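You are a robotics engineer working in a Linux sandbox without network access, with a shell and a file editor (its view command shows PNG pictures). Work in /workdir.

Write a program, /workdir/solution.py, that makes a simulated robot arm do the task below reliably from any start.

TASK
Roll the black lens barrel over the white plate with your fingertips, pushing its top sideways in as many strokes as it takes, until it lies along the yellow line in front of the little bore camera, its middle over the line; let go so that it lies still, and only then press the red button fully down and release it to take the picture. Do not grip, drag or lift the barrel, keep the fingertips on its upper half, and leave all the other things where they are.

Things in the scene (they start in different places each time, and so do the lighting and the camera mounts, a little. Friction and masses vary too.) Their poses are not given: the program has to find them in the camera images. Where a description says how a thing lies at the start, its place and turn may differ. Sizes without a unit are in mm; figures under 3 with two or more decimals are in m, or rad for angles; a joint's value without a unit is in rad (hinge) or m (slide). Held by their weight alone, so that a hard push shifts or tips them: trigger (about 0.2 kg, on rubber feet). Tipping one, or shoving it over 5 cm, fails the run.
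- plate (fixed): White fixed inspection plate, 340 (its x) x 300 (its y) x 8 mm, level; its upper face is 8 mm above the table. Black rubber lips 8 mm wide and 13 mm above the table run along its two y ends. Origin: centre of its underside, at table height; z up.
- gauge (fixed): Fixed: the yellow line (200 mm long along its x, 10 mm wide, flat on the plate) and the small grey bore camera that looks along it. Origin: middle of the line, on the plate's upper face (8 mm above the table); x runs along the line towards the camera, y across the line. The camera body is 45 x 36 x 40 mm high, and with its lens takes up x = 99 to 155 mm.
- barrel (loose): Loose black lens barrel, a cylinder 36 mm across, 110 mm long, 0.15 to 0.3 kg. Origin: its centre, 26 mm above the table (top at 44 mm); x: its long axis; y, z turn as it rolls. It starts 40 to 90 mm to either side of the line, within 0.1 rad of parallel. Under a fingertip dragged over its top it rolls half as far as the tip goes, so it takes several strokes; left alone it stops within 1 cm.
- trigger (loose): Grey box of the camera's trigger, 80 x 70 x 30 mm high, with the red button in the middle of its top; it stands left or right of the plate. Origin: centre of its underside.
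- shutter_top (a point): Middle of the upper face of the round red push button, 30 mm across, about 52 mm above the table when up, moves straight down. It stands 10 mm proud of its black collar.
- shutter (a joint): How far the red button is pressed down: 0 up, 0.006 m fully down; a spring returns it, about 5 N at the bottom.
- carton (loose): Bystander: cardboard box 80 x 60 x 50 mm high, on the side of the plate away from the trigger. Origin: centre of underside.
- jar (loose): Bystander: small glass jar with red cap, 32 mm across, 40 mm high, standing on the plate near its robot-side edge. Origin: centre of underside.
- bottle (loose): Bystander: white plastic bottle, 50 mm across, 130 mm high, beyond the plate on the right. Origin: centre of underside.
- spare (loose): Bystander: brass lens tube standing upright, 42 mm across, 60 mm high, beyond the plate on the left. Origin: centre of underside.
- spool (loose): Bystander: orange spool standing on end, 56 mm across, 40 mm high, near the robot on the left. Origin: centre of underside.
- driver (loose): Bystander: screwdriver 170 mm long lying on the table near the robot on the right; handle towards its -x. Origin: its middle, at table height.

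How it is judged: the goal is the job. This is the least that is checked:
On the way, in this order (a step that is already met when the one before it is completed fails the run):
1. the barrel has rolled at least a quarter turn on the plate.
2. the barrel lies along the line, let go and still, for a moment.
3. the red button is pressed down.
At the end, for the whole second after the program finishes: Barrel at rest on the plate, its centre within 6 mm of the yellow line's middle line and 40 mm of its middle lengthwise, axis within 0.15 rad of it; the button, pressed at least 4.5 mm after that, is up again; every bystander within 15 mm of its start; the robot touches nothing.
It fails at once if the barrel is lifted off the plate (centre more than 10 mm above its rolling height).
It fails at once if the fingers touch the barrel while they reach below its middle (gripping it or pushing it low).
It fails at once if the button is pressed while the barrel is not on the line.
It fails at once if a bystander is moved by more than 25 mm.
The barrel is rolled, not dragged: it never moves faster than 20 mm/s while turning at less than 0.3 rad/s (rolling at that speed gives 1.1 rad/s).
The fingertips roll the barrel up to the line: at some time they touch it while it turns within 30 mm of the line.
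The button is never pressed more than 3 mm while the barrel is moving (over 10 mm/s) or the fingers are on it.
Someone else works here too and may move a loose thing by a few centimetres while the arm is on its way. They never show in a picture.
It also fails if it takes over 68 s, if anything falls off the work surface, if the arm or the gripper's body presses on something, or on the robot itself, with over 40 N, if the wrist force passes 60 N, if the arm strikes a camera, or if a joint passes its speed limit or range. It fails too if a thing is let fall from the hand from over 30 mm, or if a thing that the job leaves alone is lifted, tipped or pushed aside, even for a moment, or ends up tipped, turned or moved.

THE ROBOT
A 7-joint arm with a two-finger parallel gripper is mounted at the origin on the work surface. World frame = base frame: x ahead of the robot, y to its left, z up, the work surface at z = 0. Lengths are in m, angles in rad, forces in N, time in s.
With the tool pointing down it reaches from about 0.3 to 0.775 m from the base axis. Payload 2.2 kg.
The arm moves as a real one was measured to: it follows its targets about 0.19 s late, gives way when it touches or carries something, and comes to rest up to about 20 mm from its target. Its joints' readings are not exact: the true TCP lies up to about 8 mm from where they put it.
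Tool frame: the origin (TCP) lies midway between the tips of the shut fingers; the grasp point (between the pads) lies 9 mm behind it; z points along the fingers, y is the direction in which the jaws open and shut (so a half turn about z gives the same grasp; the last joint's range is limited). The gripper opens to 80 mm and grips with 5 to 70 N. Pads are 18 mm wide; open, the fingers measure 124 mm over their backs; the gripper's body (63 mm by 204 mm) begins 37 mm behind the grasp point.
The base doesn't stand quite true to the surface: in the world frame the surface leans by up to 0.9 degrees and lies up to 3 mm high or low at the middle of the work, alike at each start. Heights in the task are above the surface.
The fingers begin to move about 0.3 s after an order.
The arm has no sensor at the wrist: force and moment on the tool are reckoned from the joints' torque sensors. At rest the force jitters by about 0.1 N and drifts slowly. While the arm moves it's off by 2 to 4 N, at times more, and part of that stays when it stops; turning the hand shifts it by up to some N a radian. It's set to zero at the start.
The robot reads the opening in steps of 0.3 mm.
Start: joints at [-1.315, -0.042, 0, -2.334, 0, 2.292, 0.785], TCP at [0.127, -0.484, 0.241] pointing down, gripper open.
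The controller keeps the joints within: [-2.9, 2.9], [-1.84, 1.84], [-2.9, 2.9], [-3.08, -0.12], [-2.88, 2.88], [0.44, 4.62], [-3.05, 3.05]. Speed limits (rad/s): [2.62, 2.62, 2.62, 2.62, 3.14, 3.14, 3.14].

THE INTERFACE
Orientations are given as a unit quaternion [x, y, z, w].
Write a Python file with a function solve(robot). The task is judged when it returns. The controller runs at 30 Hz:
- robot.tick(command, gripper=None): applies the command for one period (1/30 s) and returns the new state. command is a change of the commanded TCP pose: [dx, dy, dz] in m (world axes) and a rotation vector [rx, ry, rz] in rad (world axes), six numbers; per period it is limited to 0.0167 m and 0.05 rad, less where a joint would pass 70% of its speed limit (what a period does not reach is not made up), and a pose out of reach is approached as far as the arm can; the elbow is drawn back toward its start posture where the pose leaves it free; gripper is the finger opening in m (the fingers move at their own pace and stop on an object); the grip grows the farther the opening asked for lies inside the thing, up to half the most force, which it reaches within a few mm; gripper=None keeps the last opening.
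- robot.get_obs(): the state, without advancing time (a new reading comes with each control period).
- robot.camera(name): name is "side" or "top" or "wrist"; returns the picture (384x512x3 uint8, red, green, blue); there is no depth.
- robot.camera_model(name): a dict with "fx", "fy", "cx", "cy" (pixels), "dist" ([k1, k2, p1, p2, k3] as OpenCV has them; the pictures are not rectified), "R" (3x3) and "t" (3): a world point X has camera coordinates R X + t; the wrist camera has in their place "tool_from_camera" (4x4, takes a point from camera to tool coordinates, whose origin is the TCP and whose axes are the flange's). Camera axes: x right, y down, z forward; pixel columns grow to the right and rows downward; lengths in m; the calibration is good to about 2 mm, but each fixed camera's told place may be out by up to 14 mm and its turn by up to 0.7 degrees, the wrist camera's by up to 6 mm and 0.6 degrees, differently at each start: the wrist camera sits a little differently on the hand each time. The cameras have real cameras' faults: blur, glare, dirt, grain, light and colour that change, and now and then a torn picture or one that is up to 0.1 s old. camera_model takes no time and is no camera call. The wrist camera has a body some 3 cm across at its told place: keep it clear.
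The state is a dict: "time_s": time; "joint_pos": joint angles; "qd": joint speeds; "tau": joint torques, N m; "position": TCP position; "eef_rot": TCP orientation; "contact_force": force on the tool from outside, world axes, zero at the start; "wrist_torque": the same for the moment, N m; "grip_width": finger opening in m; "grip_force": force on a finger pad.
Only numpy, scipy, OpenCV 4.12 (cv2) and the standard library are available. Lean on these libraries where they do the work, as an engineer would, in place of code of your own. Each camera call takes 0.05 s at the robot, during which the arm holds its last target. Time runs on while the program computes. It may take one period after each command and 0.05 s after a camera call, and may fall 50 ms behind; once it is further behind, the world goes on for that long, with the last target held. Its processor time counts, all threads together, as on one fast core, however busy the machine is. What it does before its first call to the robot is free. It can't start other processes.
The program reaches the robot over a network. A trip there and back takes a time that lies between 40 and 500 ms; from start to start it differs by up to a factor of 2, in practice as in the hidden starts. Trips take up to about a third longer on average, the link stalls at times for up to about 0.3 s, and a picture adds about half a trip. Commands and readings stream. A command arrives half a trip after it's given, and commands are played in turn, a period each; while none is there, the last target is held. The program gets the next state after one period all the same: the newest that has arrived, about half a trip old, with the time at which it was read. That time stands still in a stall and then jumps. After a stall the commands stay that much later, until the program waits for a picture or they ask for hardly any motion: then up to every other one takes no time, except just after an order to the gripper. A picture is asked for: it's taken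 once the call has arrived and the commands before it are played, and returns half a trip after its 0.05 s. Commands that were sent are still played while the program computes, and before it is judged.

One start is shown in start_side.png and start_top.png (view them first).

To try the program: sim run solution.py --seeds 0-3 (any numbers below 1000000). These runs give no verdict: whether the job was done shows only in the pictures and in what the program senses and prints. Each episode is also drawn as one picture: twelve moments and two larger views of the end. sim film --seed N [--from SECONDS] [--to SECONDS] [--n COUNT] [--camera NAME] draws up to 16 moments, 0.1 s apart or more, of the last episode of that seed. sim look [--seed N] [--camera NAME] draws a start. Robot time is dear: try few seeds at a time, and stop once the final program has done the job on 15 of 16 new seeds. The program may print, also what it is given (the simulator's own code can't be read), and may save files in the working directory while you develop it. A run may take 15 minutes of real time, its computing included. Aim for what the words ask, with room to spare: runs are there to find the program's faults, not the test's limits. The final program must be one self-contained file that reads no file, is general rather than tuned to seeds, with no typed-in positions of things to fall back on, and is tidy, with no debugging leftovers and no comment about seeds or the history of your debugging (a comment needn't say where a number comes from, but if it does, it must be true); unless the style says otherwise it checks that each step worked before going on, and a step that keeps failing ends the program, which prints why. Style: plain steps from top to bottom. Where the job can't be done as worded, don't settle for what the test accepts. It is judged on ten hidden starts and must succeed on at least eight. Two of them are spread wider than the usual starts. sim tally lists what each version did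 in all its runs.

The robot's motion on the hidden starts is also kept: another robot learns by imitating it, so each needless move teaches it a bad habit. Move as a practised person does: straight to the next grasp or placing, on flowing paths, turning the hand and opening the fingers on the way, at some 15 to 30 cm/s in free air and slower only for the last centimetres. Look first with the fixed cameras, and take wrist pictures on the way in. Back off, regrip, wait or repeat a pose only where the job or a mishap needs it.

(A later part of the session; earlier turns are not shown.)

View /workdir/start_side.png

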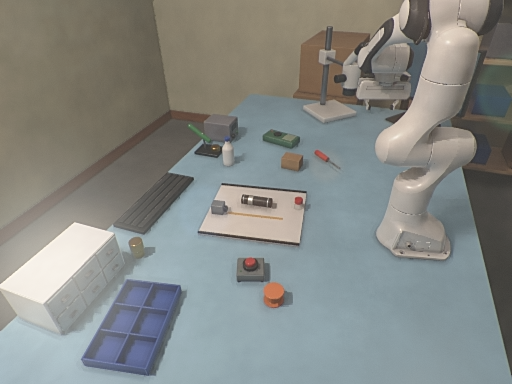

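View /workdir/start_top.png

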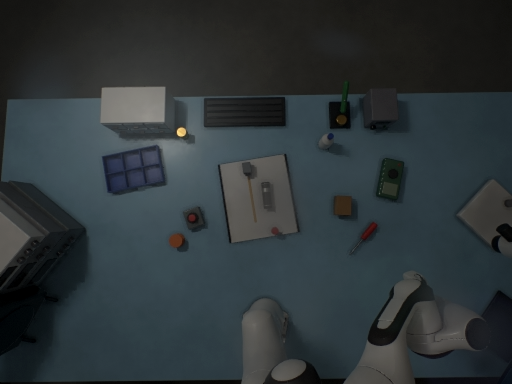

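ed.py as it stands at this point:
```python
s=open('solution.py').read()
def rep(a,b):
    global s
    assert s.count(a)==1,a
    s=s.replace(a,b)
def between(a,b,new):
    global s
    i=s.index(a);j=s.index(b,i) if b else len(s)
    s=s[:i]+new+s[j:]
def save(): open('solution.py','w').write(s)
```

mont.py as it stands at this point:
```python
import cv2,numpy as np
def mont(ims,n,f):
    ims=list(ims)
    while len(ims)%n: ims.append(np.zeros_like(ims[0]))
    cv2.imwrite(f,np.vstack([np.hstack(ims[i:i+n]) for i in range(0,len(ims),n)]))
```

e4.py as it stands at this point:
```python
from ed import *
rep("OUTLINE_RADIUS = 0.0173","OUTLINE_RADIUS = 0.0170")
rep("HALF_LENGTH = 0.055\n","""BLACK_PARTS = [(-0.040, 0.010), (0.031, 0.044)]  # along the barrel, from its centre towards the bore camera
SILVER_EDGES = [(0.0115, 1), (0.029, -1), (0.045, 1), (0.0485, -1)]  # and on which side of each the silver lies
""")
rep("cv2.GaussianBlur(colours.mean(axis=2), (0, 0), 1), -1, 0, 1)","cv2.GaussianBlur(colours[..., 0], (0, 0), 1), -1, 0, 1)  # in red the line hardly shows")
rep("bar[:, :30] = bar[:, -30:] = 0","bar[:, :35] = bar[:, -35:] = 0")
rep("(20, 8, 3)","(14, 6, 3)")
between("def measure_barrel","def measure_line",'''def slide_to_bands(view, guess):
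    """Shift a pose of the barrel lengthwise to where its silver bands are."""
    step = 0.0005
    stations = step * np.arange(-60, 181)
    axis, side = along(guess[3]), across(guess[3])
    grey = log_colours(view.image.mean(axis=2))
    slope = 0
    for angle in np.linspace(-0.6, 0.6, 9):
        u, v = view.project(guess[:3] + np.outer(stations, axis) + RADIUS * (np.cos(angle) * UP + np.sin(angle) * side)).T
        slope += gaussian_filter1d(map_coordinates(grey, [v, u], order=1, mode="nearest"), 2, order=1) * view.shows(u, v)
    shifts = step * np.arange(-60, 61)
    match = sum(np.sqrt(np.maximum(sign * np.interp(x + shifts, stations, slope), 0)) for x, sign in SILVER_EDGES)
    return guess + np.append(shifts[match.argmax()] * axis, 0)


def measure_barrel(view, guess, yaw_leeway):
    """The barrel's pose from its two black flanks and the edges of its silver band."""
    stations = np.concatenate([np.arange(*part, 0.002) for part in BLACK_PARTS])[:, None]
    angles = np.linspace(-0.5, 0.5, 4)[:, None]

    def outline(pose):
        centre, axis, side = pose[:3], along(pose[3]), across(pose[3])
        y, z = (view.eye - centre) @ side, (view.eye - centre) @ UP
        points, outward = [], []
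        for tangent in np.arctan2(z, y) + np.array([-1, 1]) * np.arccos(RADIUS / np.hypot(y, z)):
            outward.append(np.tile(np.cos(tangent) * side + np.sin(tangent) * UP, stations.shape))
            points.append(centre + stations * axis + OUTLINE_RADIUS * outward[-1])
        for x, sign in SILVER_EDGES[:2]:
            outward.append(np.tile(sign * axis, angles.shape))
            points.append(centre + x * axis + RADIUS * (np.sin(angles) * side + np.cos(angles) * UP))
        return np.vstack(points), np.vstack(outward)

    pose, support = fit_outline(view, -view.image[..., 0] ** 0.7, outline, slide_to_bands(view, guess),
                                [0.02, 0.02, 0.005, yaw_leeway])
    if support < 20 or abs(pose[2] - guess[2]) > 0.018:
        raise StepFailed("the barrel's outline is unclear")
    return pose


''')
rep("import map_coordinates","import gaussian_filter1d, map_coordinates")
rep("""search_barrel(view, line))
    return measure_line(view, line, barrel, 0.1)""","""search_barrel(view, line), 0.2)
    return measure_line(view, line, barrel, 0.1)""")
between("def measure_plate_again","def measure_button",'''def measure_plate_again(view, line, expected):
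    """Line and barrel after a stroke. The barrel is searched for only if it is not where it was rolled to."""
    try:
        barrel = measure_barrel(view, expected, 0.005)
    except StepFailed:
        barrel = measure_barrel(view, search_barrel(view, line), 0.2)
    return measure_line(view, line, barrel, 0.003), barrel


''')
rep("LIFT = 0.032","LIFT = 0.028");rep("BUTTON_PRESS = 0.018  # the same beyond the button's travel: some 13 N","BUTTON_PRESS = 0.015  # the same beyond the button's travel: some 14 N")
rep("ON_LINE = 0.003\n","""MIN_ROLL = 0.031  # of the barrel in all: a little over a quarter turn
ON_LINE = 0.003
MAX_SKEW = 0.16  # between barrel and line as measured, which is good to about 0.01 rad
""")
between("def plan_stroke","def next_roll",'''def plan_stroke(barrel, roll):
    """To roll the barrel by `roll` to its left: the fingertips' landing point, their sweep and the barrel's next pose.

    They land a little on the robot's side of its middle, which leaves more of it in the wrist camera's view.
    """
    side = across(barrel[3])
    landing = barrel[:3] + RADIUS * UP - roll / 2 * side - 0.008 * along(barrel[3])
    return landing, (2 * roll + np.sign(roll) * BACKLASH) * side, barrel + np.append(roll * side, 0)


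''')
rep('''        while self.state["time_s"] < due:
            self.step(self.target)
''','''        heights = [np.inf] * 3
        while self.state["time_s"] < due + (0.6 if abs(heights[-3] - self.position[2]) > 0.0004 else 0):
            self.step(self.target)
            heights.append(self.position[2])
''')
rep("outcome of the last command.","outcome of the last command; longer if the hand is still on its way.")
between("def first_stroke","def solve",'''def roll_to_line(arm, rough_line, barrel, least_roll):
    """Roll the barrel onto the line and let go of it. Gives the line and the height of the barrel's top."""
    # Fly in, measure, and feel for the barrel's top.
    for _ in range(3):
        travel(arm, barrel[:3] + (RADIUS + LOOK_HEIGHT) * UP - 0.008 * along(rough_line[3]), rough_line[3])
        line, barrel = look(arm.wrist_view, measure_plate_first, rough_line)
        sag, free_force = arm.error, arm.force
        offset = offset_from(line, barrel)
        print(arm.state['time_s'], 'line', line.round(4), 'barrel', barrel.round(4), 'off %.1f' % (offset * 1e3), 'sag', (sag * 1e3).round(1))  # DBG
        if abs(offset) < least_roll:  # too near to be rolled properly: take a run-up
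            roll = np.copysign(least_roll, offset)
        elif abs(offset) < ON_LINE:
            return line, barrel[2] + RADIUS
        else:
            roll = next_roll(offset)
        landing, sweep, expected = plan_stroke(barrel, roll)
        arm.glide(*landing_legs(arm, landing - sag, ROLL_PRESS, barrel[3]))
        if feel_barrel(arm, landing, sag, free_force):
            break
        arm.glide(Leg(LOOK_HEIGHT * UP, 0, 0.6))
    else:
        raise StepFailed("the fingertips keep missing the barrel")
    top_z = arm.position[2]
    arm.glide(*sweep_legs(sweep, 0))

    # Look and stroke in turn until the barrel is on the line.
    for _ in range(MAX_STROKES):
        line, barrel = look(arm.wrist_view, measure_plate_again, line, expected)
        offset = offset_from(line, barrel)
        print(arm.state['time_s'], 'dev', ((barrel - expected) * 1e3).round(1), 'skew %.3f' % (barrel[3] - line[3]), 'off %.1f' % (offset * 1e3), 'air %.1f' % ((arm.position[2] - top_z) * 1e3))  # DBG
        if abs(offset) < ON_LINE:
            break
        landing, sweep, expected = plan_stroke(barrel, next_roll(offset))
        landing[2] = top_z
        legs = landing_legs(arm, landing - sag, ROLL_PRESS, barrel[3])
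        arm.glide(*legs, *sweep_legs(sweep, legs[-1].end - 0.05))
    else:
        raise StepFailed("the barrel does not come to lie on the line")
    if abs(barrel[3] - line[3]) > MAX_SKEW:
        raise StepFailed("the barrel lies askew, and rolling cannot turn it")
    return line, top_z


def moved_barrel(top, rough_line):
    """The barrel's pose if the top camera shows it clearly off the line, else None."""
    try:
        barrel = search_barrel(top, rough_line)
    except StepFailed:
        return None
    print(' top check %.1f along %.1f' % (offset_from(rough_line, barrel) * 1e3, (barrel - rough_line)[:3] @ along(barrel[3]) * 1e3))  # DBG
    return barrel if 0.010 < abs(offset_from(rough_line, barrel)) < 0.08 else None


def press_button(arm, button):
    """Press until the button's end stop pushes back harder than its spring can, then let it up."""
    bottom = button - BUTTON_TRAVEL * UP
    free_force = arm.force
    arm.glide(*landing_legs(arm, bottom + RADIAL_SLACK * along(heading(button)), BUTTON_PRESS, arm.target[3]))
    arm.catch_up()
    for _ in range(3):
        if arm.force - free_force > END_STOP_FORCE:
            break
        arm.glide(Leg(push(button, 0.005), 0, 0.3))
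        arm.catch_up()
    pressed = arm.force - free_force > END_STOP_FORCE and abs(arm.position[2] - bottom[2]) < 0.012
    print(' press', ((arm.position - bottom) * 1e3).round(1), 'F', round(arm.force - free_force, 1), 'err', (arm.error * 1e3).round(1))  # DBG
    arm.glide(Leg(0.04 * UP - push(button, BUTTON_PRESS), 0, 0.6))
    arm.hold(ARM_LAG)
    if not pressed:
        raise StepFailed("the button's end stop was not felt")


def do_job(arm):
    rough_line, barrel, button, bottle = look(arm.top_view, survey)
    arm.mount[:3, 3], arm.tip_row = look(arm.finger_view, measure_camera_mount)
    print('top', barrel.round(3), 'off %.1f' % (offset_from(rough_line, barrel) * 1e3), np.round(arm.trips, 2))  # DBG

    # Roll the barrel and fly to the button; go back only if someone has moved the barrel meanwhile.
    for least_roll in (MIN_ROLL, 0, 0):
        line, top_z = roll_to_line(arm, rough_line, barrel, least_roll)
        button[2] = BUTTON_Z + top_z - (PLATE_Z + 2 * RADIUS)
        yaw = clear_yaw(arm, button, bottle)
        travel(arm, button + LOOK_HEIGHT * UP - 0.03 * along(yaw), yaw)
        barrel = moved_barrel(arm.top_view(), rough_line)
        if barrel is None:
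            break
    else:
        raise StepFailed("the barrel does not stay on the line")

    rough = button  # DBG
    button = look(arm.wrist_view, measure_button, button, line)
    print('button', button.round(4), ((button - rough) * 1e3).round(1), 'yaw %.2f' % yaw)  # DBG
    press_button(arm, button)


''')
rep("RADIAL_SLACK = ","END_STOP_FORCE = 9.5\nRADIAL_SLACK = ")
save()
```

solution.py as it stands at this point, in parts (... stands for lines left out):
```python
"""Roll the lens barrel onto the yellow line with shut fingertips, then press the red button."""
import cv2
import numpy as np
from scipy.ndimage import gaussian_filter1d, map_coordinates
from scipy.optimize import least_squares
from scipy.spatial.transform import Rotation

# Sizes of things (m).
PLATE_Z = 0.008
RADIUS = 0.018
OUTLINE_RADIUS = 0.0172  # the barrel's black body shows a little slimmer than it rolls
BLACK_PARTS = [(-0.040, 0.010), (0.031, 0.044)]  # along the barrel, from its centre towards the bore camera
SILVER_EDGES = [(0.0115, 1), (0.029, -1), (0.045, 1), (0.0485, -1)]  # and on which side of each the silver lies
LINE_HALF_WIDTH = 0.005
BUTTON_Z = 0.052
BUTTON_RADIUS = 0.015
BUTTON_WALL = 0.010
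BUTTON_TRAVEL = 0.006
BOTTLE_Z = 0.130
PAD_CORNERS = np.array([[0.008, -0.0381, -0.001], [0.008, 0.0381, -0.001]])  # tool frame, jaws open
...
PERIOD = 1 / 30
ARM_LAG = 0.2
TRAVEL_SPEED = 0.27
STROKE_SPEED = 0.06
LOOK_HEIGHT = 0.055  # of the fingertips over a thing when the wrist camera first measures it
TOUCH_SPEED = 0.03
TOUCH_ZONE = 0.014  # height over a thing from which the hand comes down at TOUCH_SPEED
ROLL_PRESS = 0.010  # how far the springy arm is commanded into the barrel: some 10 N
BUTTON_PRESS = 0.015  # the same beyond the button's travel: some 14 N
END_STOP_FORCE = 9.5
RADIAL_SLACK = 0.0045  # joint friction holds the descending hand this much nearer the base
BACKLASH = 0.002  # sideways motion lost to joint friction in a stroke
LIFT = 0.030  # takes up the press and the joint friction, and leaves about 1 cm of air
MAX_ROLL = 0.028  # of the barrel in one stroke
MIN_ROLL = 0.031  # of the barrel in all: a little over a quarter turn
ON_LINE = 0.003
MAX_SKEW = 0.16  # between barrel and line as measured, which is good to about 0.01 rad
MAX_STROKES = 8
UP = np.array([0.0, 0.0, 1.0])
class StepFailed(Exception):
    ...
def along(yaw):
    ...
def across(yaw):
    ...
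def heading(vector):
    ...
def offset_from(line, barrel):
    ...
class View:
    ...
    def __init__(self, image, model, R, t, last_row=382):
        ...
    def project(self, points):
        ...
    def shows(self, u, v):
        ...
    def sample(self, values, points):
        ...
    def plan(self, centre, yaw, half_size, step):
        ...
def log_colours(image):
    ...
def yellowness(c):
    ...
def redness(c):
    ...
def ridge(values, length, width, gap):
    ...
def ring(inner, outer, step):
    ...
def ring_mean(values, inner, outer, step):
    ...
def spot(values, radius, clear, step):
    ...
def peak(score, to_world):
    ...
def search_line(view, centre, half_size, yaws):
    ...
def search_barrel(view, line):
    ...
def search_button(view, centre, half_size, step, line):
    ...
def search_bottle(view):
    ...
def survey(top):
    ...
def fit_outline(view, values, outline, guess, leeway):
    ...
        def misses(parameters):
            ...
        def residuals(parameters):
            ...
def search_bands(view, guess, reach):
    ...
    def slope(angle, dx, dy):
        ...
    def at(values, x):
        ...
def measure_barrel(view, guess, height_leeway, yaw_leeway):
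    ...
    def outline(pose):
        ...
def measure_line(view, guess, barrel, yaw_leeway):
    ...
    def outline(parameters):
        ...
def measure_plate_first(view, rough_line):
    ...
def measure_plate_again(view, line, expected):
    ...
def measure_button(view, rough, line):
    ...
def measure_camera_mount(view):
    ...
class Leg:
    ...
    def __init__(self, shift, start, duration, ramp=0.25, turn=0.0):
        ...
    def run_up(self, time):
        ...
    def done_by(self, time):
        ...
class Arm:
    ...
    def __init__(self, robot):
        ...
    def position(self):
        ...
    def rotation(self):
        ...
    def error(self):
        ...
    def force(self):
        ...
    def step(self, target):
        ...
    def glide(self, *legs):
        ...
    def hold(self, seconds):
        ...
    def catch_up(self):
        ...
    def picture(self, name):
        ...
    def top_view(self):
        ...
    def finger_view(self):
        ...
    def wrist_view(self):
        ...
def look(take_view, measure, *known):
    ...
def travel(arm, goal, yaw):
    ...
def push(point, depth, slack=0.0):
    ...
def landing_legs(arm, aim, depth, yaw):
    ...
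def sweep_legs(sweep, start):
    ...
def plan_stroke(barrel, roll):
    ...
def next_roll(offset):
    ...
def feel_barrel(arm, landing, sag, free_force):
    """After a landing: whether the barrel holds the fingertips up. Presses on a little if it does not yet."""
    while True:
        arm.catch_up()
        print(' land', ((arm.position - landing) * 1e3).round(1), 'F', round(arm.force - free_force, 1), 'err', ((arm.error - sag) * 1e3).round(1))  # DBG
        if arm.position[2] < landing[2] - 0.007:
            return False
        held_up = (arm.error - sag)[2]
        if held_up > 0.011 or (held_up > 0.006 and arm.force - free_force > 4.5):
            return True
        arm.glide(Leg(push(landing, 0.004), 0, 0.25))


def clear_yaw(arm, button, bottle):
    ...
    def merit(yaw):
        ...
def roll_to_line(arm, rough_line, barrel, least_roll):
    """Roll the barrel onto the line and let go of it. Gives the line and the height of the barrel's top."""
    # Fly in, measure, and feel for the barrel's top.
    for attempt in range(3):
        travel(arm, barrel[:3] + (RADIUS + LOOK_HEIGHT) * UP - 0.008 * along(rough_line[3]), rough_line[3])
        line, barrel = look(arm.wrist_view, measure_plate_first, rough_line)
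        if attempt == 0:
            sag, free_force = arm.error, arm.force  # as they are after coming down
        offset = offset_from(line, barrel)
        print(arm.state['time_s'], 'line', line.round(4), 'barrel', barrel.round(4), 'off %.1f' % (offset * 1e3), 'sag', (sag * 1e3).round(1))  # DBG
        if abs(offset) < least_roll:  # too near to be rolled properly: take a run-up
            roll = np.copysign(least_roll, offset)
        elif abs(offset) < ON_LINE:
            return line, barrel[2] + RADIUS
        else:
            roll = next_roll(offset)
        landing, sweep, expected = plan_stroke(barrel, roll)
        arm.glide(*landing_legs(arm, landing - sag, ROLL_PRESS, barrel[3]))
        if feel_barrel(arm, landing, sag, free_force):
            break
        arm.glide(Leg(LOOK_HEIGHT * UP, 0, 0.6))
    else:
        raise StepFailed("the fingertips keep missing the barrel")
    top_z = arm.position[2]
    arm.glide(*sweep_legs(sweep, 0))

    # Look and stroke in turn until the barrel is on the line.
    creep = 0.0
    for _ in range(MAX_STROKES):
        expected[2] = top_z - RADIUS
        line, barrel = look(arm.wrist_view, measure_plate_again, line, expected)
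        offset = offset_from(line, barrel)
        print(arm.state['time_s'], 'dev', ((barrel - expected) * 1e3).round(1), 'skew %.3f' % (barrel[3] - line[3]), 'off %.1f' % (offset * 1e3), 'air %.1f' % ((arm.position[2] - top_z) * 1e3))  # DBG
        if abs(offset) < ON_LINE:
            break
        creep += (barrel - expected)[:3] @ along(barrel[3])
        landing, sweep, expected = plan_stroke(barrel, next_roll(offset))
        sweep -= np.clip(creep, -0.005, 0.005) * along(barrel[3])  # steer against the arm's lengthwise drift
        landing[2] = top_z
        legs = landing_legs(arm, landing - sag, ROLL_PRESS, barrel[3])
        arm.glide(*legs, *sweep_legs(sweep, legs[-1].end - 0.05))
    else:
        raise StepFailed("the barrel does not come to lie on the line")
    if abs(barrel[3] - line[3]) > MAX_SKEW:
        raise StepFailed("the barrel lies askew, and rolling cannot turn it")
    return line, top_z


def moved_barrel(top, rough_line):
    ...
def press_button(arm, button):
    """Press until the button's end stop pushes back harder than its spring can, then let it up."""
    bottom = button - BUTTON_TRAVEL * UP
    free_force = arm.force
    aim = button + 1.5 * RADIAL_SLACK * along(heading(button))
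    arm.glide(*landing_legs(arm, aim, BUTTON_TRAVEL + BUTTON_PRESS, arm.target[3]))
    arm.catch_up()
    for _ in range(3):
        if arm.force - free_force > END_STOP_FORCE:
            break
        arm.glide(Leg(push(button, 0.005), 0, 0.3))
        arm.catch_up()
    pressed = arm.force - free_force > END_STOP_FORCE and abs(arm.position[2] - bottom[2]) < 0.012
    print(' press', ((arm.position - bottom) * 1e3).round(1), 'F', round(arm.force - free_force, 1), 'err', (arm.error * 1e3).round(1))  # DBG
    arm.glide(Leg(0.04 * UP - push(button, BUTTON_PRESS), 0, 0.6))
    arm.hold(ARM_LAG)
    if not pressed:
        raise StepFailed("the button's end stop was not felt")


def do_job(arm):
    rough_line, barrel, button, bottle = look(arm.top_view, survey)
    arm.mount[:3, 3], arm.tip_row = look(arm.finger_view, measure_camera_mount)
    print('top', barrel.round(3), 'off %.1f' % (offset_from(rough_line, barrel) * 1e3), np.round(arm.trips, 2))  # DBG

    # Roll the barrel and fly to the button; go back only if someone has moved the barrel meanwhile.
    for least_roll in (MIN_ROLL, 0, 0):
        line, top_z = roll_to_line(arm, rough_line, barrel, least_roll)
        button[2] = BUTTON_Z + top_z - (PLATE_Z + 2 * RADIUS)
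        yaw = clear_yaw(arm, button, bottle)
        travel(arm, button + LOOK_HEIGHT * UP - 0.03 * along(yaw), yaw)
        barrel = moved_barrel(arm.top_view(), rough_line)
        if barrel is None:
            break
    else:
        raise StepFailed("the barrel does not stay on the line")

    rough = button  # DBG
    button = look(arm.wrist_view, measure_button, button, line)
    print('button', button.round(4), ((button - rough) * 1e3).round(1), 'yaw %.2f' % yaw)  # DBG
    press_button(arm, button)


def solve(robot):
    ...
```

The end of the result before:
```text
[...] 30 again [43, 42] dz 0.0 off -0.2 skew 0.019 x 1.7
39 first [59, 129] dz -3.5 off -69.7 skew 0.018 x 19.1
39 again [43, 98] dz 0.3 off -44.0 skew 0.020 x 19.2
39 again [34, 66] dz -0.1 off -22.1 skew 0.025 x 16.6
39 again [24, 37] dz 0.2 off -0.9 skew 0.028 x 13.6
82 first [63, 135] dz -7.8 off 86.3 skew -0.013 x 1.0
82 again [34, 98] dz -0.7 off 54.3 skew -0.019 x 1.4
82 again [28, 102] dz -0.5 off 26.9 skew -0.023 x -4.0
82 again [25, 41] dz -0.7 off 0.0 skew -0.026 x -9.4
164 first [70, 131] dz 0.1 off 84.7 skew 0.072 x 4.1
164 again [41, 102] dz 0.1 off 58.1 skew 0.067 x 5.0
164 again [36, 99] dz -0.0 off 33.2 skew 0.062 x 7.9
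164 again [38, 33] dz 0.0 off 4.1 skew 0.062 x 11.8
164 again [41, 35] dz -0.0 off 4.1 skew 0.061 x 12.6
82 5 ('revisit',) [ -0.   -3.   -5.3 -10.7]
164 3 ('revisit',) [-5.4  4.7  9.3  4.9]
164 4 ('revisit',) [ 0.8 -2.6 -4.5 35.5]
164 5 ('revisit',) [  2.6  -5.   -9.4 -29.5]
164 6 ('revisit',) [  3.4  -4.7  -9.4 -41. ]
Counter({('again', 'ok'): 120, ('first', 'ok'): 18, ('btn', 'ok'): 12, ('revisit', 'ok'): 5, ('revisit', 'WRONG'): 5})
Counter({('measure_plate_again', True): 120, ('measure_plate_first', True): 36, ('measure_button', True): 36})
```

```bash
cd /workdir; cat > e10.py <<'E'
from ed import *
rep("""        landing, sweep, expected = plan_stroke(barrel, roll)
""","""        landing, sweep, expected = plan_stroke(barrel, roll)
        landing[2] = np.clip(landing[2], BARREL_TOP, BARREL_TOP + 0.005)  # a picture gives the height only roughly
""")
rep("OUTLINE_RADIUS =","BARREL_TOP = PLATE_Z + 2 * RADIUS\nOUTLINE_RADIUS =")
rep("top_z - (PLATE_Z + 2 * RADIUS)","top_z - BARREL_TOP")
rep("0.0172","0.0171")
rep("import gaussian_filter1d, map_coordinates","import map_coordinates")
rep("""    if abs(barrel[3] - line[3]) > MAX_SKEW:
        raise StepFailed("the barrel lies askew, and rolling cannot turn it")
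""","""    skew = barrel[3] - line[3]
    if abs(skew) > MAX_SKEW:
        raise StepFailed("the barrel lies askew, and rolling cannot turn it")
    print(f"The barrel lies {1000 * offset:+.1f} mm and {skew:+.3f} rad off the line after {strokes} strokes.")
""")
rep("for _ in range(MAX_STROKES):","for strokes in range(1, MAX_STROKES):")
rep("    pressed = arm.force - free_force > END_STOP_FORCE and abs(arm.position[2] - bottom[2]) < 0.012\n","    force, stop_z = arm.force - free_force, arm.position[2]\n")
rep("    bottom = button - BUTTON_TRAVEL * UP\n","")
rep("""    if not pressed:
        raise StepFailed("the button's end stop was not felt")
""","""    if force < END_STOP_FORCE or abs(button[2] - BUTTON_TRAVEL - stop_z) > 0.012:
        raise StepFailed("the button's end stop was not felt")
    if arm.position[2] < stop_z + 2 * BUTTON_TRAVEL:
        raise StepFailed("the hand has not come off the button")
    print(f"The button was pressed to its end stop with {force:.0f} N and released.")
""")
rep("0, 0.6))\n    arm.hold(ARM_LAG)\n","0, 0.6))\n    arm.catch_up()\n")
rep("def do_job(arm):\n","def do_job(arm):\n    # Find everything from above, and the wrist camera's place on the hand.\n")
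rep("    rough = button  # DBG\n","    # Take the picture.\n")
rep("""    aim = button + 1.5 * RADIAL_SLACK * along(heading(button))
""","""    aim = button + 1.5 * RADIAL_SLACK * along(heading(button))  # the hand lands nearer the base than it aims
""")
save()
E
python3 e10.py; cp solution.py dbg_version.txt; sed -i '/# DBG/d' solution.py; sed -n '1,50p;/^# -* fine/,$p' solution.py; sim run solution.py --seeds 1000-1005
```

```text
"""Roll the lens barrel onto the yellow line with shut fingertips, then press the red button."""
import cv2
import numpy as np
from scipy.ndimage import map_coordinates
from scipy.optimize import least_squares
from scipy.spatial.transform import Rotation

# Sizes of things (m).
PLATE_Z = 0.008
RADIUS = 0.018
BARREL_TOP = PLATE_Z + 2 * RADIUS
OUTLINE_RADIUS = 0.0171  # the barrel's black body shows a little slimmer than it rolls
BLACK_PARTS = [(-0.040, 0.010), (0.031, 0.044)]  # along the barrel, from its centre towards the bore camera
SILVER_EDGES = [(0.0115, 1), (0.029, -1), (0.045, 1), (0.0485, -1)]  # and on which side of each the silver lies
LINE_HALF_WIDTH = 0.005
BUTTON_Z = 0.052
BUTTON_RADIUS = 0.015
BUTTON_WALL = 0.010
BUTTON_TRAVEL = 0.006
BOTTLE_Z = 0.130
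PAD_CORNERS = np.array([[0.008, -0.0381, -0.001], [0.008, 0.0381, -0.001]])  # tool frame, jaws open

# How the job is done (m, s, N).
PERIOD = 1 / 30
ARM_LAG = 0.2
TRAVEL_SPEED = 0.27
STROKE_SPEED = 0.06
LOOK_HEIGHT = 0.055  # of the fingertips over a thing when the wrist camera first measures it
TOUCH_SPEED = 0.03
TOUCH_ZONE = 0.014  # height over a thing from which the hand comes down at TOUCH_SPEED
ROLL_PRESS = 0.010  # how far the springy arm is commanded into the barrel: some 10 N
BUTTON_PRESS = 0.015  # the same beyond the button's travel: some 14 N
END_STOP_FORCE = 9.5
RADIAL_SLACK = 0.0045  # joint friction holds the descending hand this much nearer the base
BACKLASH = 0.002  # sideways motion lost to joint friction in a stroke
LIFT = 0.030  # takes up the press and the joint friction, and leaves about 1 cm of air
MAX_ROLL = 0.028  # of the barrel in one stroke
MIN_ROLL = 0.031  # of the barrel in all: a little over a quarter turn
ON_LINE = 0.003
MAX_SKEW = 0.16  # between barrel and line as measured, which is good to about 0.01 rad
MAX_STROKES = 8
UP = np.array([0.0, 0.0, 1.0])


class StepFailed(Exception):
    """A step of the job did not work; the message says why."""


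# ---------------------------------------------------------------- geometry

# ---------------------------------------------------------------- fine measurement

def fit_outline(view, values, outline, guess, leeway):
    """Fit a shape to the edges at which `values` falls from inside to outside.

    outline(parameters) gives points on the shape's edge and their outward directions. `leeway` is how
    far each parameter may be off its guess. Returns the parameters and the number of points on an edge.
    """
    values = cv2.GaussianBlur(values, (0, 0), 1.2)
    fit = np.array(guess, float)
    for reach in (14, 6, 3):
        points, outward = outline(fit)
        pixels = view.project(points)
        normals = view.project(points + 1e-3 * outward) - pixels
        normals /= np.linalg.norm(normals, axis=1, keepdims=True)
        steps = np.arange(-reach, reach + 0.1, 0.25)
        rays = pixels[:, None] + steps[:, None] * normals[:, None]
        inner, outer = (map_coordinates(values, (rays + side * normals[:, None]).T[::-1], order=1,
                                        mode="nearest").T for side in (-1, 1))
        fall = (inner - outer) * view.shows(*pixels.T)[:, None]
        strength = fall.max(axis=1)
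        good = strength > max(0.2 * np.sort(strength)[-6], 0)
        edges = pixels + steps[fall.argmax(axis=1), None] * normals

        def misses(parameters):
            return ((view.project(outline(parameters)[0]) - edges) * normals).sum(axis=1)[good]

        def residuals(parameters):
            miss = misses(parameters)
            return np.append(miss / (1 + miss ** 2) ** 0.25, (parameters - guess) / leeway)  # strays count less

        fit = least_squares(residuals, fit, x_scale=leeway, max_nfev=15, ftol=1e-3).x
    return fit, np.sum(abs(misses(fit)) < 1.5)


def search_bands(view, guess, reach):
    """The pose within `reach` sideways of a guess at which a close view shows silver bands between two flanks."""
    step, shifts = 0.001, 60
    half_size = (0.115, reach)

    def slope(angle, dx, dy):
        """Brightness gradient on one lengthwise strip of the barrel; a row for each sideways shift."""
        strip = OUTLINE_RADIUS * (np.cos(angle) * UP + np.sin(angle) * across(guess[3]))
        colours, seen, _ = view.plan(guess[:3] + strip, guess[3], half_size, step)
        return cv2.Sobel(cv2.GaussianBlur(colours[..., 0], (0, 0), 1), -1, dx, dy) * seen

    def at(values, x):
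        """The values at station x of the barrel; a column for each lengthwise shift."""
        column = round((half_size[0] + x) / step)
        return values[:, column - shifts:column + shifts + 1]

    steps = sum(np.cbrt(slope(angle, 1, 0)) for angle in np.arcsin(np.linspace(-0.8, 0.8, 9)))
    bands = sum(sign * at(steps, x) for x, sign in SILVER_EDGES)
    flanks = [at(cv2.blur(sign * slope(sign * np.pi / 2, 0, 1), (55, 1)), 0.02) for sign in (-1, 1)]
    score = np.maximum(bands, 0) ** 3 * np.sqrt(np.maximum(flanks, 0).prod(axis=0))
    column, row = cv2.minMaxLoc(score)[3]
    shift = (column - shifts) * step * along(guess[3]) + (row * step - reach) * across(guess[3])
    return guess + np.append(shift, 0)


def measure_barrel(view, guess, height_leeway, yaw_leeway):
    """The barrel's pose from its two black flanks and the edges of its silver band."""
    stations = np.concatenate([np.arange(*part, 0.002) for part in BLACK_PARTS])[:, None]
    angles = np.linspace(-0.5, 0.5, 4)[:, None]

    def outline(pose):
        centre, axis, side = pose[:3], along(pose[3]), across(pose[3])
        y, z = (view.eye - centre) @ side, (view.eye - centre) @ UP
        points, outward = [], []
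        for tangent in np.arctan2(z, y) + np.array([-1, 1]) * np.arccos(RADIUS / np.hypot(y, z)):
            outward.append(np.tile(np.cos(tangent) * side + np.sin(tangent) * UP, stations.shape))
            points.append(centre + stations * axis + OUTLINE_RADIUS * outward[-1])
        for x, sign in SILVER_EDGES[:2]:
            outward.append(np.tile(sign * axis, angles.shape))
            points.append(centre + x * axis + RADIUS * (np.sin(angles) * side + np.cos(angles) * UP))
        return np.vstack(points), np.vstack(outward)

    red = log_colours(view.image[..., 0])
    pose, support = fit_outline(view, -red, outline, guess, [0.02, 0.02, height_leeway, yaw_leeway])
    points, outward = (part[:2 * len(stations)] for part in outline(pose))
    contrast = view.sample(red, points + 0.0015 * outward) - view.sample(red, points - 0.0015 * outward)
    dark_per_flank = (contrast > 0.07).reshape(2, -1).sum(axis=1)
    if support < 15 or dark_per_flank.min() < 6 or abs(pose[2] - guess[2]) > 0.018:
        raise StepFailed("the barrel's outline is unclear")
    return pose


def measure_line(view, guess, barrel, yaw_leeway):
    """The line's pose from the parts of its edges that the barrel does not hide."""
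    stations = np.linspace(-0.1, 0.11, 85)[:, None]
    middle = np.append(guess[:2], barrel[2] - RADIUS)

    def outline(parameters):
        shift, yaw = parameters
        sides = [sign * across(yaw) + 0 * stations for sign in (-1, 1)]
        centres = middle + shift * across(guess[3]) + stations * along(yaw)
        return np.vstack([centres + LINE_HALF_WIDTH * side for side in sides]), np.vstack(sides)

    (shift, yaw), support = fit_outline(view, yellowness(log_colours(view.image)), outline,
                                        [0, guess[3]], [0.01, yaw_leeway])
    if support < 8:
        raise StepFailed("the yellow line's edges are unclear")
    return np.append(middle + shift * across(guess[3]), yaw)


def measure_plate_first(view, rough_line):
    """Line and barrel, when the line is known from the top camera only."""
    line = search_line(view, rough_line[:3], (0.16, 0.07), rough_line[3] + np.arange(-0.1, 0.11, 0.02))
    line[:3] += (rough_line[:3] - line[:3]) @ along(line[3]) * along(line[3])  # its ends are out of view
    barrel = measure_barrel(view, search_bands(view, line + np.append(RADIUS * UP, 0), 0.135), 0.005, 0.2)
    return measure_line(view, line, barrel, 0.1), barrel


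def measure_plate_again(view, line, expected):
    """Line and barrel after a stroke that should have brought the barrel to `expected`."""
    barrel = measure_barrel(view, search_bands(view, expected, 0.06), 0.0004, 0.004)
    mostly_hidden = abs(offset_from(line, barrel)) < RADIUS
    try:
        seen_line = measure_line(view, line, barrel, 0.0003 if mostly_hidden else 0.003)
    except StepFailed:  # the line is fixed, so the last measurement holds
        return line, barrel
    return (seen_line if abs(offset_from(line, seen_line)) < 0.006 else line), barrel


def measure_button(view, rough, line):
    """The middle of the button's upper face. On the camera's side its outline is the foot of its wall."""
    guess = search_button(view, rough, (0.12, 0.12), 0.002, line)
    outward = np.array([along(a) for a in np.linspace(0, 2 * np.pi, 48, endpoint=False)])
    rim = BUTTON_RADIUS * outward - np.outer(outward @ (view.eye - guess) > BUTTON_RADIUS, BUTTON_WALL * UP)
    button, support = fit_outline(view, redness(log_colours(view.image)), lambda centre: (centre + rim, outward),
                                  guess, [0.02, 0.02, 0.0001])
    if support < 10:
        raise StepFailed("the button's rim is unclear")
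    return button


def measure_camera_mount(view):
    """The wrist camera's true place on the hand and the fingertips' row, from a tool-frame view of the open pads."""
    grey = np.sqrt(cv2.GaussianBlur(view.image.mean(axis=2), (0, 0), 1))
    corners = []
    for (u, v), inward in zip(view.project(PAD_CORNERS).round().astype(int), (1, -1)):
        tip = np.roll(cv2.blur(-cv2.Sobel(grey, -1, 0, 1), (21, 1)), 18 * inward, axis=1)
        face = np.roll(cv2.blur(inward * cv2.Sobel(grey, -1, 1, 0), (1, 17)), -31, axis=0)
        score = (np.maximum(tip, 0) * np.maximum(face, 0))[v - 32:v + 33, u - 32:u + 33]
        corners.append(np.add(cv2.minMaxLoc(score)[3], (u - 32, v - 32)))
    corners = np.array(corners)
    fit = least_squares(lambda shift: (view.project(PAD_CORNERS - shift) - corners).ravel(), np.zeros(3))
    if np.linalg.norm(fit.x) > 0.011 or abs(fit.fun).max() > 3.5:
        raise StepFailed("the wrist camera does not show the fingertips")
    return view.eye + fit.x, corners[:, 1].min()


# ---------------------------------------------------------------- the robot

class Leg:
    """A change of pose [x, y, z, yaw] at a steady speed, which builds up and dies down over `ramp` seconds."""

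    def __init__(self, shift, start, duration, ramp=0.25, turn=0.0):
        self.change = np.append(shift, turn)
        self.start, self.end = start, start + duration
        self.ramp = min(ramp, duration / 2)

    def run_up(self, time):
        time = max(time, 0)
        if time > self.ramp:
            return time - self.ramp / 2
        return (time - self.ramp / np.pi * np.sin(np.pi * time / self.ramp)) / 2

    def done_by(self, time):
        braking = self.end - self.ramp
        return self.change * (self.run_up(time - self.start) - self.run_up(time - braking)) / (braking - self.start)


class Arm:
    """The robot with its hand pointing down. Keeps the commanded pose [x, y, z, yaw] and the link's delay."""

    def __init__(self, robot):
        self.robot = robot
        self.models = {name: robot.camera_model(name) for name in ("top", "wrist")}
        self.mount = np.array(self.models["wrist"]["tool_from_camera"])
        self.tip_row = None
        self.state = robot.get_obs()
        self.target = np.append(self.position, heading(self.rotation[:, 0]))
        self.trips = []

    @property
    def position(self):
        return np.array(self.state["position"])

    @property
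    def rotation(self):
        return Rotation.from_quat(self.state["eef_rot"]).as_matrix()

    @property
    def error(self):
        return self.position - self.target[:3]

    @property
    def force(self):
        return self.state["contact_force"][2]

    def step(self, target):
        dx, dy, dz, turn = target - self.target
        self.state = self.robot.tick([dx, dy, dz, 0, 0, turn], gripper=0.0)
        self.target = target

    def glide(self, *legs):
        """Play the legs; where they overlap in time, the path is rounded."""
        origin = self.target
        for time in np.arange(0, max(leg.end for leg in legs), PERIOD) + PERIOD:
            self.step(origin + sum(leg.done_by(time) for leg in legs))

    def hold(self, seconds):
        for _ in range(round(seconds / PERIOD)):
            self.step(self.target)

    def catch_up(self):
        """Hold until the readings show the outcome of the last command; longer if the hand is still on its way."""
        due = self.state["time_s"] + np.median(self.trips) + ARM_LAG
        heights = [np.inf] * 3
        while self.state["time_s"] < due + (0.6 if abs(heights[-3] - self.position[2]) > 0.0004 else 0):
            self.step(self.target)
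            heights.append(self.position[2])

    def picture(self, name):
        before = self.robot.get_obs()["time_s"]
        image = self.robot.camera(name)
        self.state = self.robot.get_obs()
        self.trips.append((self.state["time_s"] - before - 0.05) / 1.5)
        return image

    def top_view(self):
        model = self.models["top"]
        return View(self.picture("top"), model, model["R"], model["t"])

    def finger_view(self):
        R = self.mount[:3, :3].T
        return View(self.picture("wrist"), self.models["wrist"], R, -R @ self.mount[:3, 3])

    def wrist_view(self):
        self.hold(ARM_LAG + 0.1)
        image = self.picture("wrist")
        R = (self.rotation @ self.mount[:3, :3]).T
        eye = self.position + self.rotation @ self.mount[:3, 3]
        return View(image, self.models["wrist"], R, -R @ eye, self.tip_row - 8)


def look(take_view, measure, *known):
    """Measure something in a new picture; a spoilt picture is taken again."""
    for _ in range(3):
        try:
            return measure(take_view(), *known)
        except StepFailed as error:
            reason = error
    raise reason


# ---------------------------------------------------------------- motions

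def travel(arm, goal, yaw):
    """Sweep to a pose in free air, climbing early or coming down late."""
    way, turn = goal - arm.target[:3], yaw - arm.target[3]
    climb = way[2] * UP
    duration = max(np.linalg.norm(way) / TRAVEL_SPEED, abs(turn)) + 0.55
    vertical = Leg(climb, 0, 0.6) if way[2] > 0 else Leg(climb, 0.25 * duration, 0.75 * duration, 0.55)
    arm.glide(Leg(way - climb, 0, duration, 0.55, turn), vertical)


def push(point, depth, slack=0.0):
    """The change of target that presses straight down on a point.

    Under a load the arm gives way outwards, and by a further `slack` once its joints stop descending.
    The target moves inwards by as much, so that the fingertips do not shove what they press.
    """
    return -depth * UP - (0.35 * depth + slack) * along(heading(point))


def landing_legs(arm, aim, depth, yaw):
    """An arc over to `aim` that ends in a slow, straight descent and presses on by `depth`."""
    way = aim - arm.target[:3]
    over = Leg(way - way[2] * UP, 0, 0.6, turn=yaw - arm.target[3])
    drop = Leg((way[2] + TOUCH_ZONE) * UP, 0.1, 0.6, 0.3)
    touch = Leg(-TOUCH_ZONE * UP, 0.45, TOUCH_ZONE / TOUCH_SPEED + 0.2, 0.2)
    press = Leg(push(aim, depth, RADIAL_SLACK), touch.end - 0.2, depth / TOUCH_SPEED + 0.2, 0.2)
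    return [over, drop, touch, press]


def sweep_legs(sweep, start):
    """A level sweep of the fingertips that comes to rest and lifts off."""
    drag = Leg(sweep, start, np.linalg.norm(sweep) / STROKE_SPEED + 0.35, 0.35)
    return [drag, Leg(LIFT * UP, drag.end, 0.45)]


def plan_stroke(barrel, roll):
    """To roll the barrel by `roll` to its left: the fingertips' landing point, their sweep and the barrel's next pose.

    They land a little on the robot's side of its middle, which leaves more of it in the wrist camera's view.
    """
    side = across(barrel[3])
    landing = barrel[:3] + RADIUS * UP - roll / 2 * side - 0.008 * along(barrel[3])
    return landing, (2 * roll + np.sign(roll) * BACKLASH) * side, barrel + np.append(roll * side, 0)


def next_roll(offset):
    """The next of the fewest equal rolls that bring the barrel to the line."""
    return -offset / np.ceil(abs(offset) / MAX_ROLL)


def feel_barrel(arm, landing, sag, free_force):
    """After a landing: whether the barrel holds the fingertips up. Presses on a little if it does not yet."""
    while True:
        arm.catch_up()
        if arm.position[2] < landing[2] - 0.007:
            return False
        held_up = (arm.error - sag)[2]
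        if held_up > 0.011 or (held_up > 0.006 and arm.force - free_force > 4.5):
            return True
        arm.glide(Leg(push(landing, 0.004), 0, 0.25))


def clear_yaw(arm, button, bottle):
    """The hand's turn at the button: as it is, unless that brings its body or camera near the tall bottle."""
    def merit(yaw):
        place = np.array([along(yaw), across(yaw)]) @ (bottle - button)
        body = np.linalg.norm(np.maximum(abs(place) - [0.032, 0.102], 0))
        camera = np.linalg.norm(np.maximum(abs(place - [0.05, 0]) - [0.055, 0.025], 0))
        return min(body, camera, 0.075) - 0.015 * abs(yaw - arm.target[3])

    yaws = arm.target[3] + np.linspace(-1.5, 1.5, 61)
    return arm.target[3] if bottle is None else max(yaws, key=merit)


# ---------------------------------------------------------------- the job

def roll_to_line(arm, rough_line, barrel, least_roll):
    """Roll the barrel onto the line and let go of it. Gives the line and the height of the barrel's top."""
    # Fly in, measure, and feel for the barrel's top.
    for attempt in range(3):
        travel(arm, barrel[:3] + (RADIUS + LOOK_HEIGHT) * UP - 0.008 * along(rough_line[3]), rough_line[3])
        line, barrel = look(arm.wrist_view, measure_plate_first, rough_line)
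        if attempt == 0:
            sag, free_force = arm.error, arm.force  # as they are after coming down
        offset = offset_from(line, barrel)
        if abs(offset) < least_roll:  # too near to be rolled properly: take a run-up
            roll = np.copysign(least_roll, offset)
        elif abs(offset) < ON_LINE:
            return line, barrel[2] + RADIUS
        else:
            roll = next_roll(offset)
        landing, sweep, expected = plan_stroke(barrel, roll)
        landing[2] = np.clip(landing[2], BARREL_TOP, BARREL_TOP + 0.005)  # a picture gives the height only roughly
        arm.glide(*landing_legs(arm, landing - sag, ROLL_PRESS, barrel[3]))
        if feel_barrel(arm, landing, sag, free_force):
            break
        arm.glide(Leg(LOOK_HEIGHT * UP, 0, 0.6))
    else:
        raise StepFailed("the fingertips keep missing the barrel")
    top_z = arm.position[2]
    arm.glide(*sweep_legs(sweep, 0))

    # Look and stroke in turn until the barrel is on the line.
    creep = 0.0
    for strokes in range(1, MAX_STROKES):
        expected[2] = top_z - RADIUS
        line, barrel = look(arm.wrist_view, measure_plate_again, line, expected)
        offset = offset_from(line, barrel)
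        if abs(offset) < ON_LINE:
            break
        creep += (barrel - expected)[:3] @ along(barrel[3])
        landing, sweep, expected = plan_stroke(barrel, next_roll(offset))
        sweep -= np.clip(creep, -0.005, 0.005) * along(barrel[3])  # steer against the arm's lengthwise drift
        landing[2] = top_z
        legs = landing_legs(arm, landing - sag, ROLL_PRESS, barrel[3])
        arm.glide(*legs, *sweep_legs(sweep, legs[-1].end - 0.05))
    else:
        raise StepFailed("the barrel does not come to lie on the line")
    skew = barrel[3] - line[3]
    if abs(skew) > MAX_SKEW:
        raise StepFailed("the barrel lies askew, and rolling cannot turn it")
    print(f"The barrel lies {1000 * offset:+.1f} mm and {skew:+.3f} rad off the line after {strokes} strokes.")
    return line, top_z


def moved_barrel(top, rough_line):
    """The barrel's pose if the top camera shows it clearly off the line, else None."""
    try:
        barrel = search_barrel(top, rough_line)
    except StepFailed:
        return None
    return barrel if 0.010 < abs(offset_from(rough_line, barrel)) < 0.08 else None


def press_button(arm, button):
    """Press until the button's end stop pushes back harder than its spring can, then let it up."""
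    free_force = arm.force
    aim = button + 1.5 * RADIAL_SLACK * along(heading(button))  # the hand lands nearer the base than it aims
    arm.glide(*landing_legs(arm, aim, BUTTON_TRAVEL + BUTTON_PRESS, arm.target[3]))
    arm.catch_up()
    for _ in range(3):
        if arm.force - free_force > END_STOP_FORCE:
            break
        arm.glide(Leg(push(button, 0.005), 0, 0.3))
        arm.catch_up()
    force, stop_z = arm.force - free_force, arm.position[2]
    arm.glide(Leg(0.04 * UP - push(button, BUTTON_PRESS), 0, 0.6))
    arm.catch_up()
    if force < END_STOP_FORCE or abs(button[2] - BUTTON_TRAVEL - stop_z) > 0.012:
        raise StepFailed("the button's end stop was not felt")
    if arm.position[2] < stop_z + 2 * BUTTON_TRAVEL:
        raise StepFailed("the hand has not come off the button")
    print(f"The button was pressed to its end stop with {force:.0f} N and released.")


def do_job(arm):
    # Find everything from above, and the wrist camera's place on the hand.
    rough_line, barrel, button, bottle = look(arm.top_view, survey)
    arm.mount[:3, 3], arm.tip_row = look(arm.finger_view, measure_camera_mount)

    # Roll the barrel and fly to the button; go back only if someone has moved the barrel meanwhile.
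    for least_roll in (MIN_ROLL, 0, 0):
        line, top_z = roll_to_line(arm, rough_line, barrel, least_roll)
        button[2] = BUTTON_Z + top_z - BARREL_TOP
        yaw = clear_yaw(arm, button, bottle)
        travel(arm, button + LOOK_HEIGHT * UP - 0.03 * along(yaw), yaw)
        barrel = moved_barrel(arm.top_view(), rough_line)
        if barrel is None:
            break
    else:
        raise StepFailed("the barrel does not stay on the line")

    # Take the picture.
    button = look(arm.wrist_view, measure_button, button, line)
    press_button(arm, button)


def solve(robot):
    try:
        do_job(Arm(robot))
    except StepFailed as reason:
        print(f"Stopped: {reason}.")
seed 1000: ran (1.93 s)
  peaks (forces smoothed over 0.04 s; joint_speed as a share of its limit): {'wrist_N': 0.05, 'joint_speed': 0.0}
  printed:
    Stopped: the red button is not to be seen.
seed 1001: ran (22.41 s, 0.07 s of it while the program computed)
  peaks (forces smoothed over 0.04 s; joint_speed as a share of its limit): {'wrist_N': 15.57, 'joint_speed': 0.23}
  printed:
    The barrel lies -0.4 mm and +0.080 rad off the line after 3 strokes.
    The button was pressed to its end stop with 17 N and released.
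seed 1002: ran (22.18 s, 0.06 s of it while the program computed)
  peaks (forces smoothed over 0.04 s; joint_speed as a share of its limit): {'wrist_N': 16.34, 'joint_speed': 0.21}
  printed:
    The barrel lies -0.7 mm and -0.031 rad off the line after 3 strokes.
    The button was pressed to its end stop with 18 N and released.
seed 1003: ran (22.48 s, 0.05 s of it while the program computed)
  peaks (forces smoothed over 0.04 s; joint_speed as a share of its limit): {'wrist_N': 15.9, 'joint_speed': 0.25}
  printed:
    The barrel lies +0.2 mm and -0.054 rad off the line after 3 strokes.
    The button was pressed to its end stop with 17 N and released.
seed 1004: ran (22.52 s, 0.05 s of it while the program computed)
  peaks (forces smoothed over 0.04 s; joint_speed as a share of its limit): {'wrist_N': 14.49, 'joint_speed': 0.22}
  printed:
    The barrel lies -0.4 mm and -0.050 rad off the line after 3 strokes.
    The button was pressed to its end stop with 17 N and released.
seed 1005: ran (23.63 s)
  peaks (forces smoothed over 0.04 s; joint_speed as a share of its limit): {'wrist_N': 15.21, 'joint_speed': 0.23}
  printed:
    The barrel lies -0.3 mm and -0.056 rad off the line after 3 strokes.
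    The button was pressed to its end stop with 13 N and released.
seed 1001 drawn, picture: /workdir/pics/film_22_1001.png
seed 1002 drawn, picture: /workdir/pics/film_22_1002.png
seed 1003 drawn, picture: /workdir/pics/film_22_1003.png
seed 1004 drawn, picture: /workdir/pics/film_22_1004.png
seed 1005 drawn, picture: /workdir/pics/film_22_1005.png
6 run
```

```bash
cd /workdir; for c in top side; do p=$(sim look --seed 1000 --camera $c | awk '{print $2}'); cp $p L/${c}_1000.png; done; python3 -c "
from mont import *
mont([cv2.resize(cv2.imread(f'L/{c}_1000.png')[100:330,100:420],None,fx=3,fy=3,interpolation=cv2.INTER_CUBIC) for c in('top','side')],2,'m.png')"
```

View /workdir/m.png

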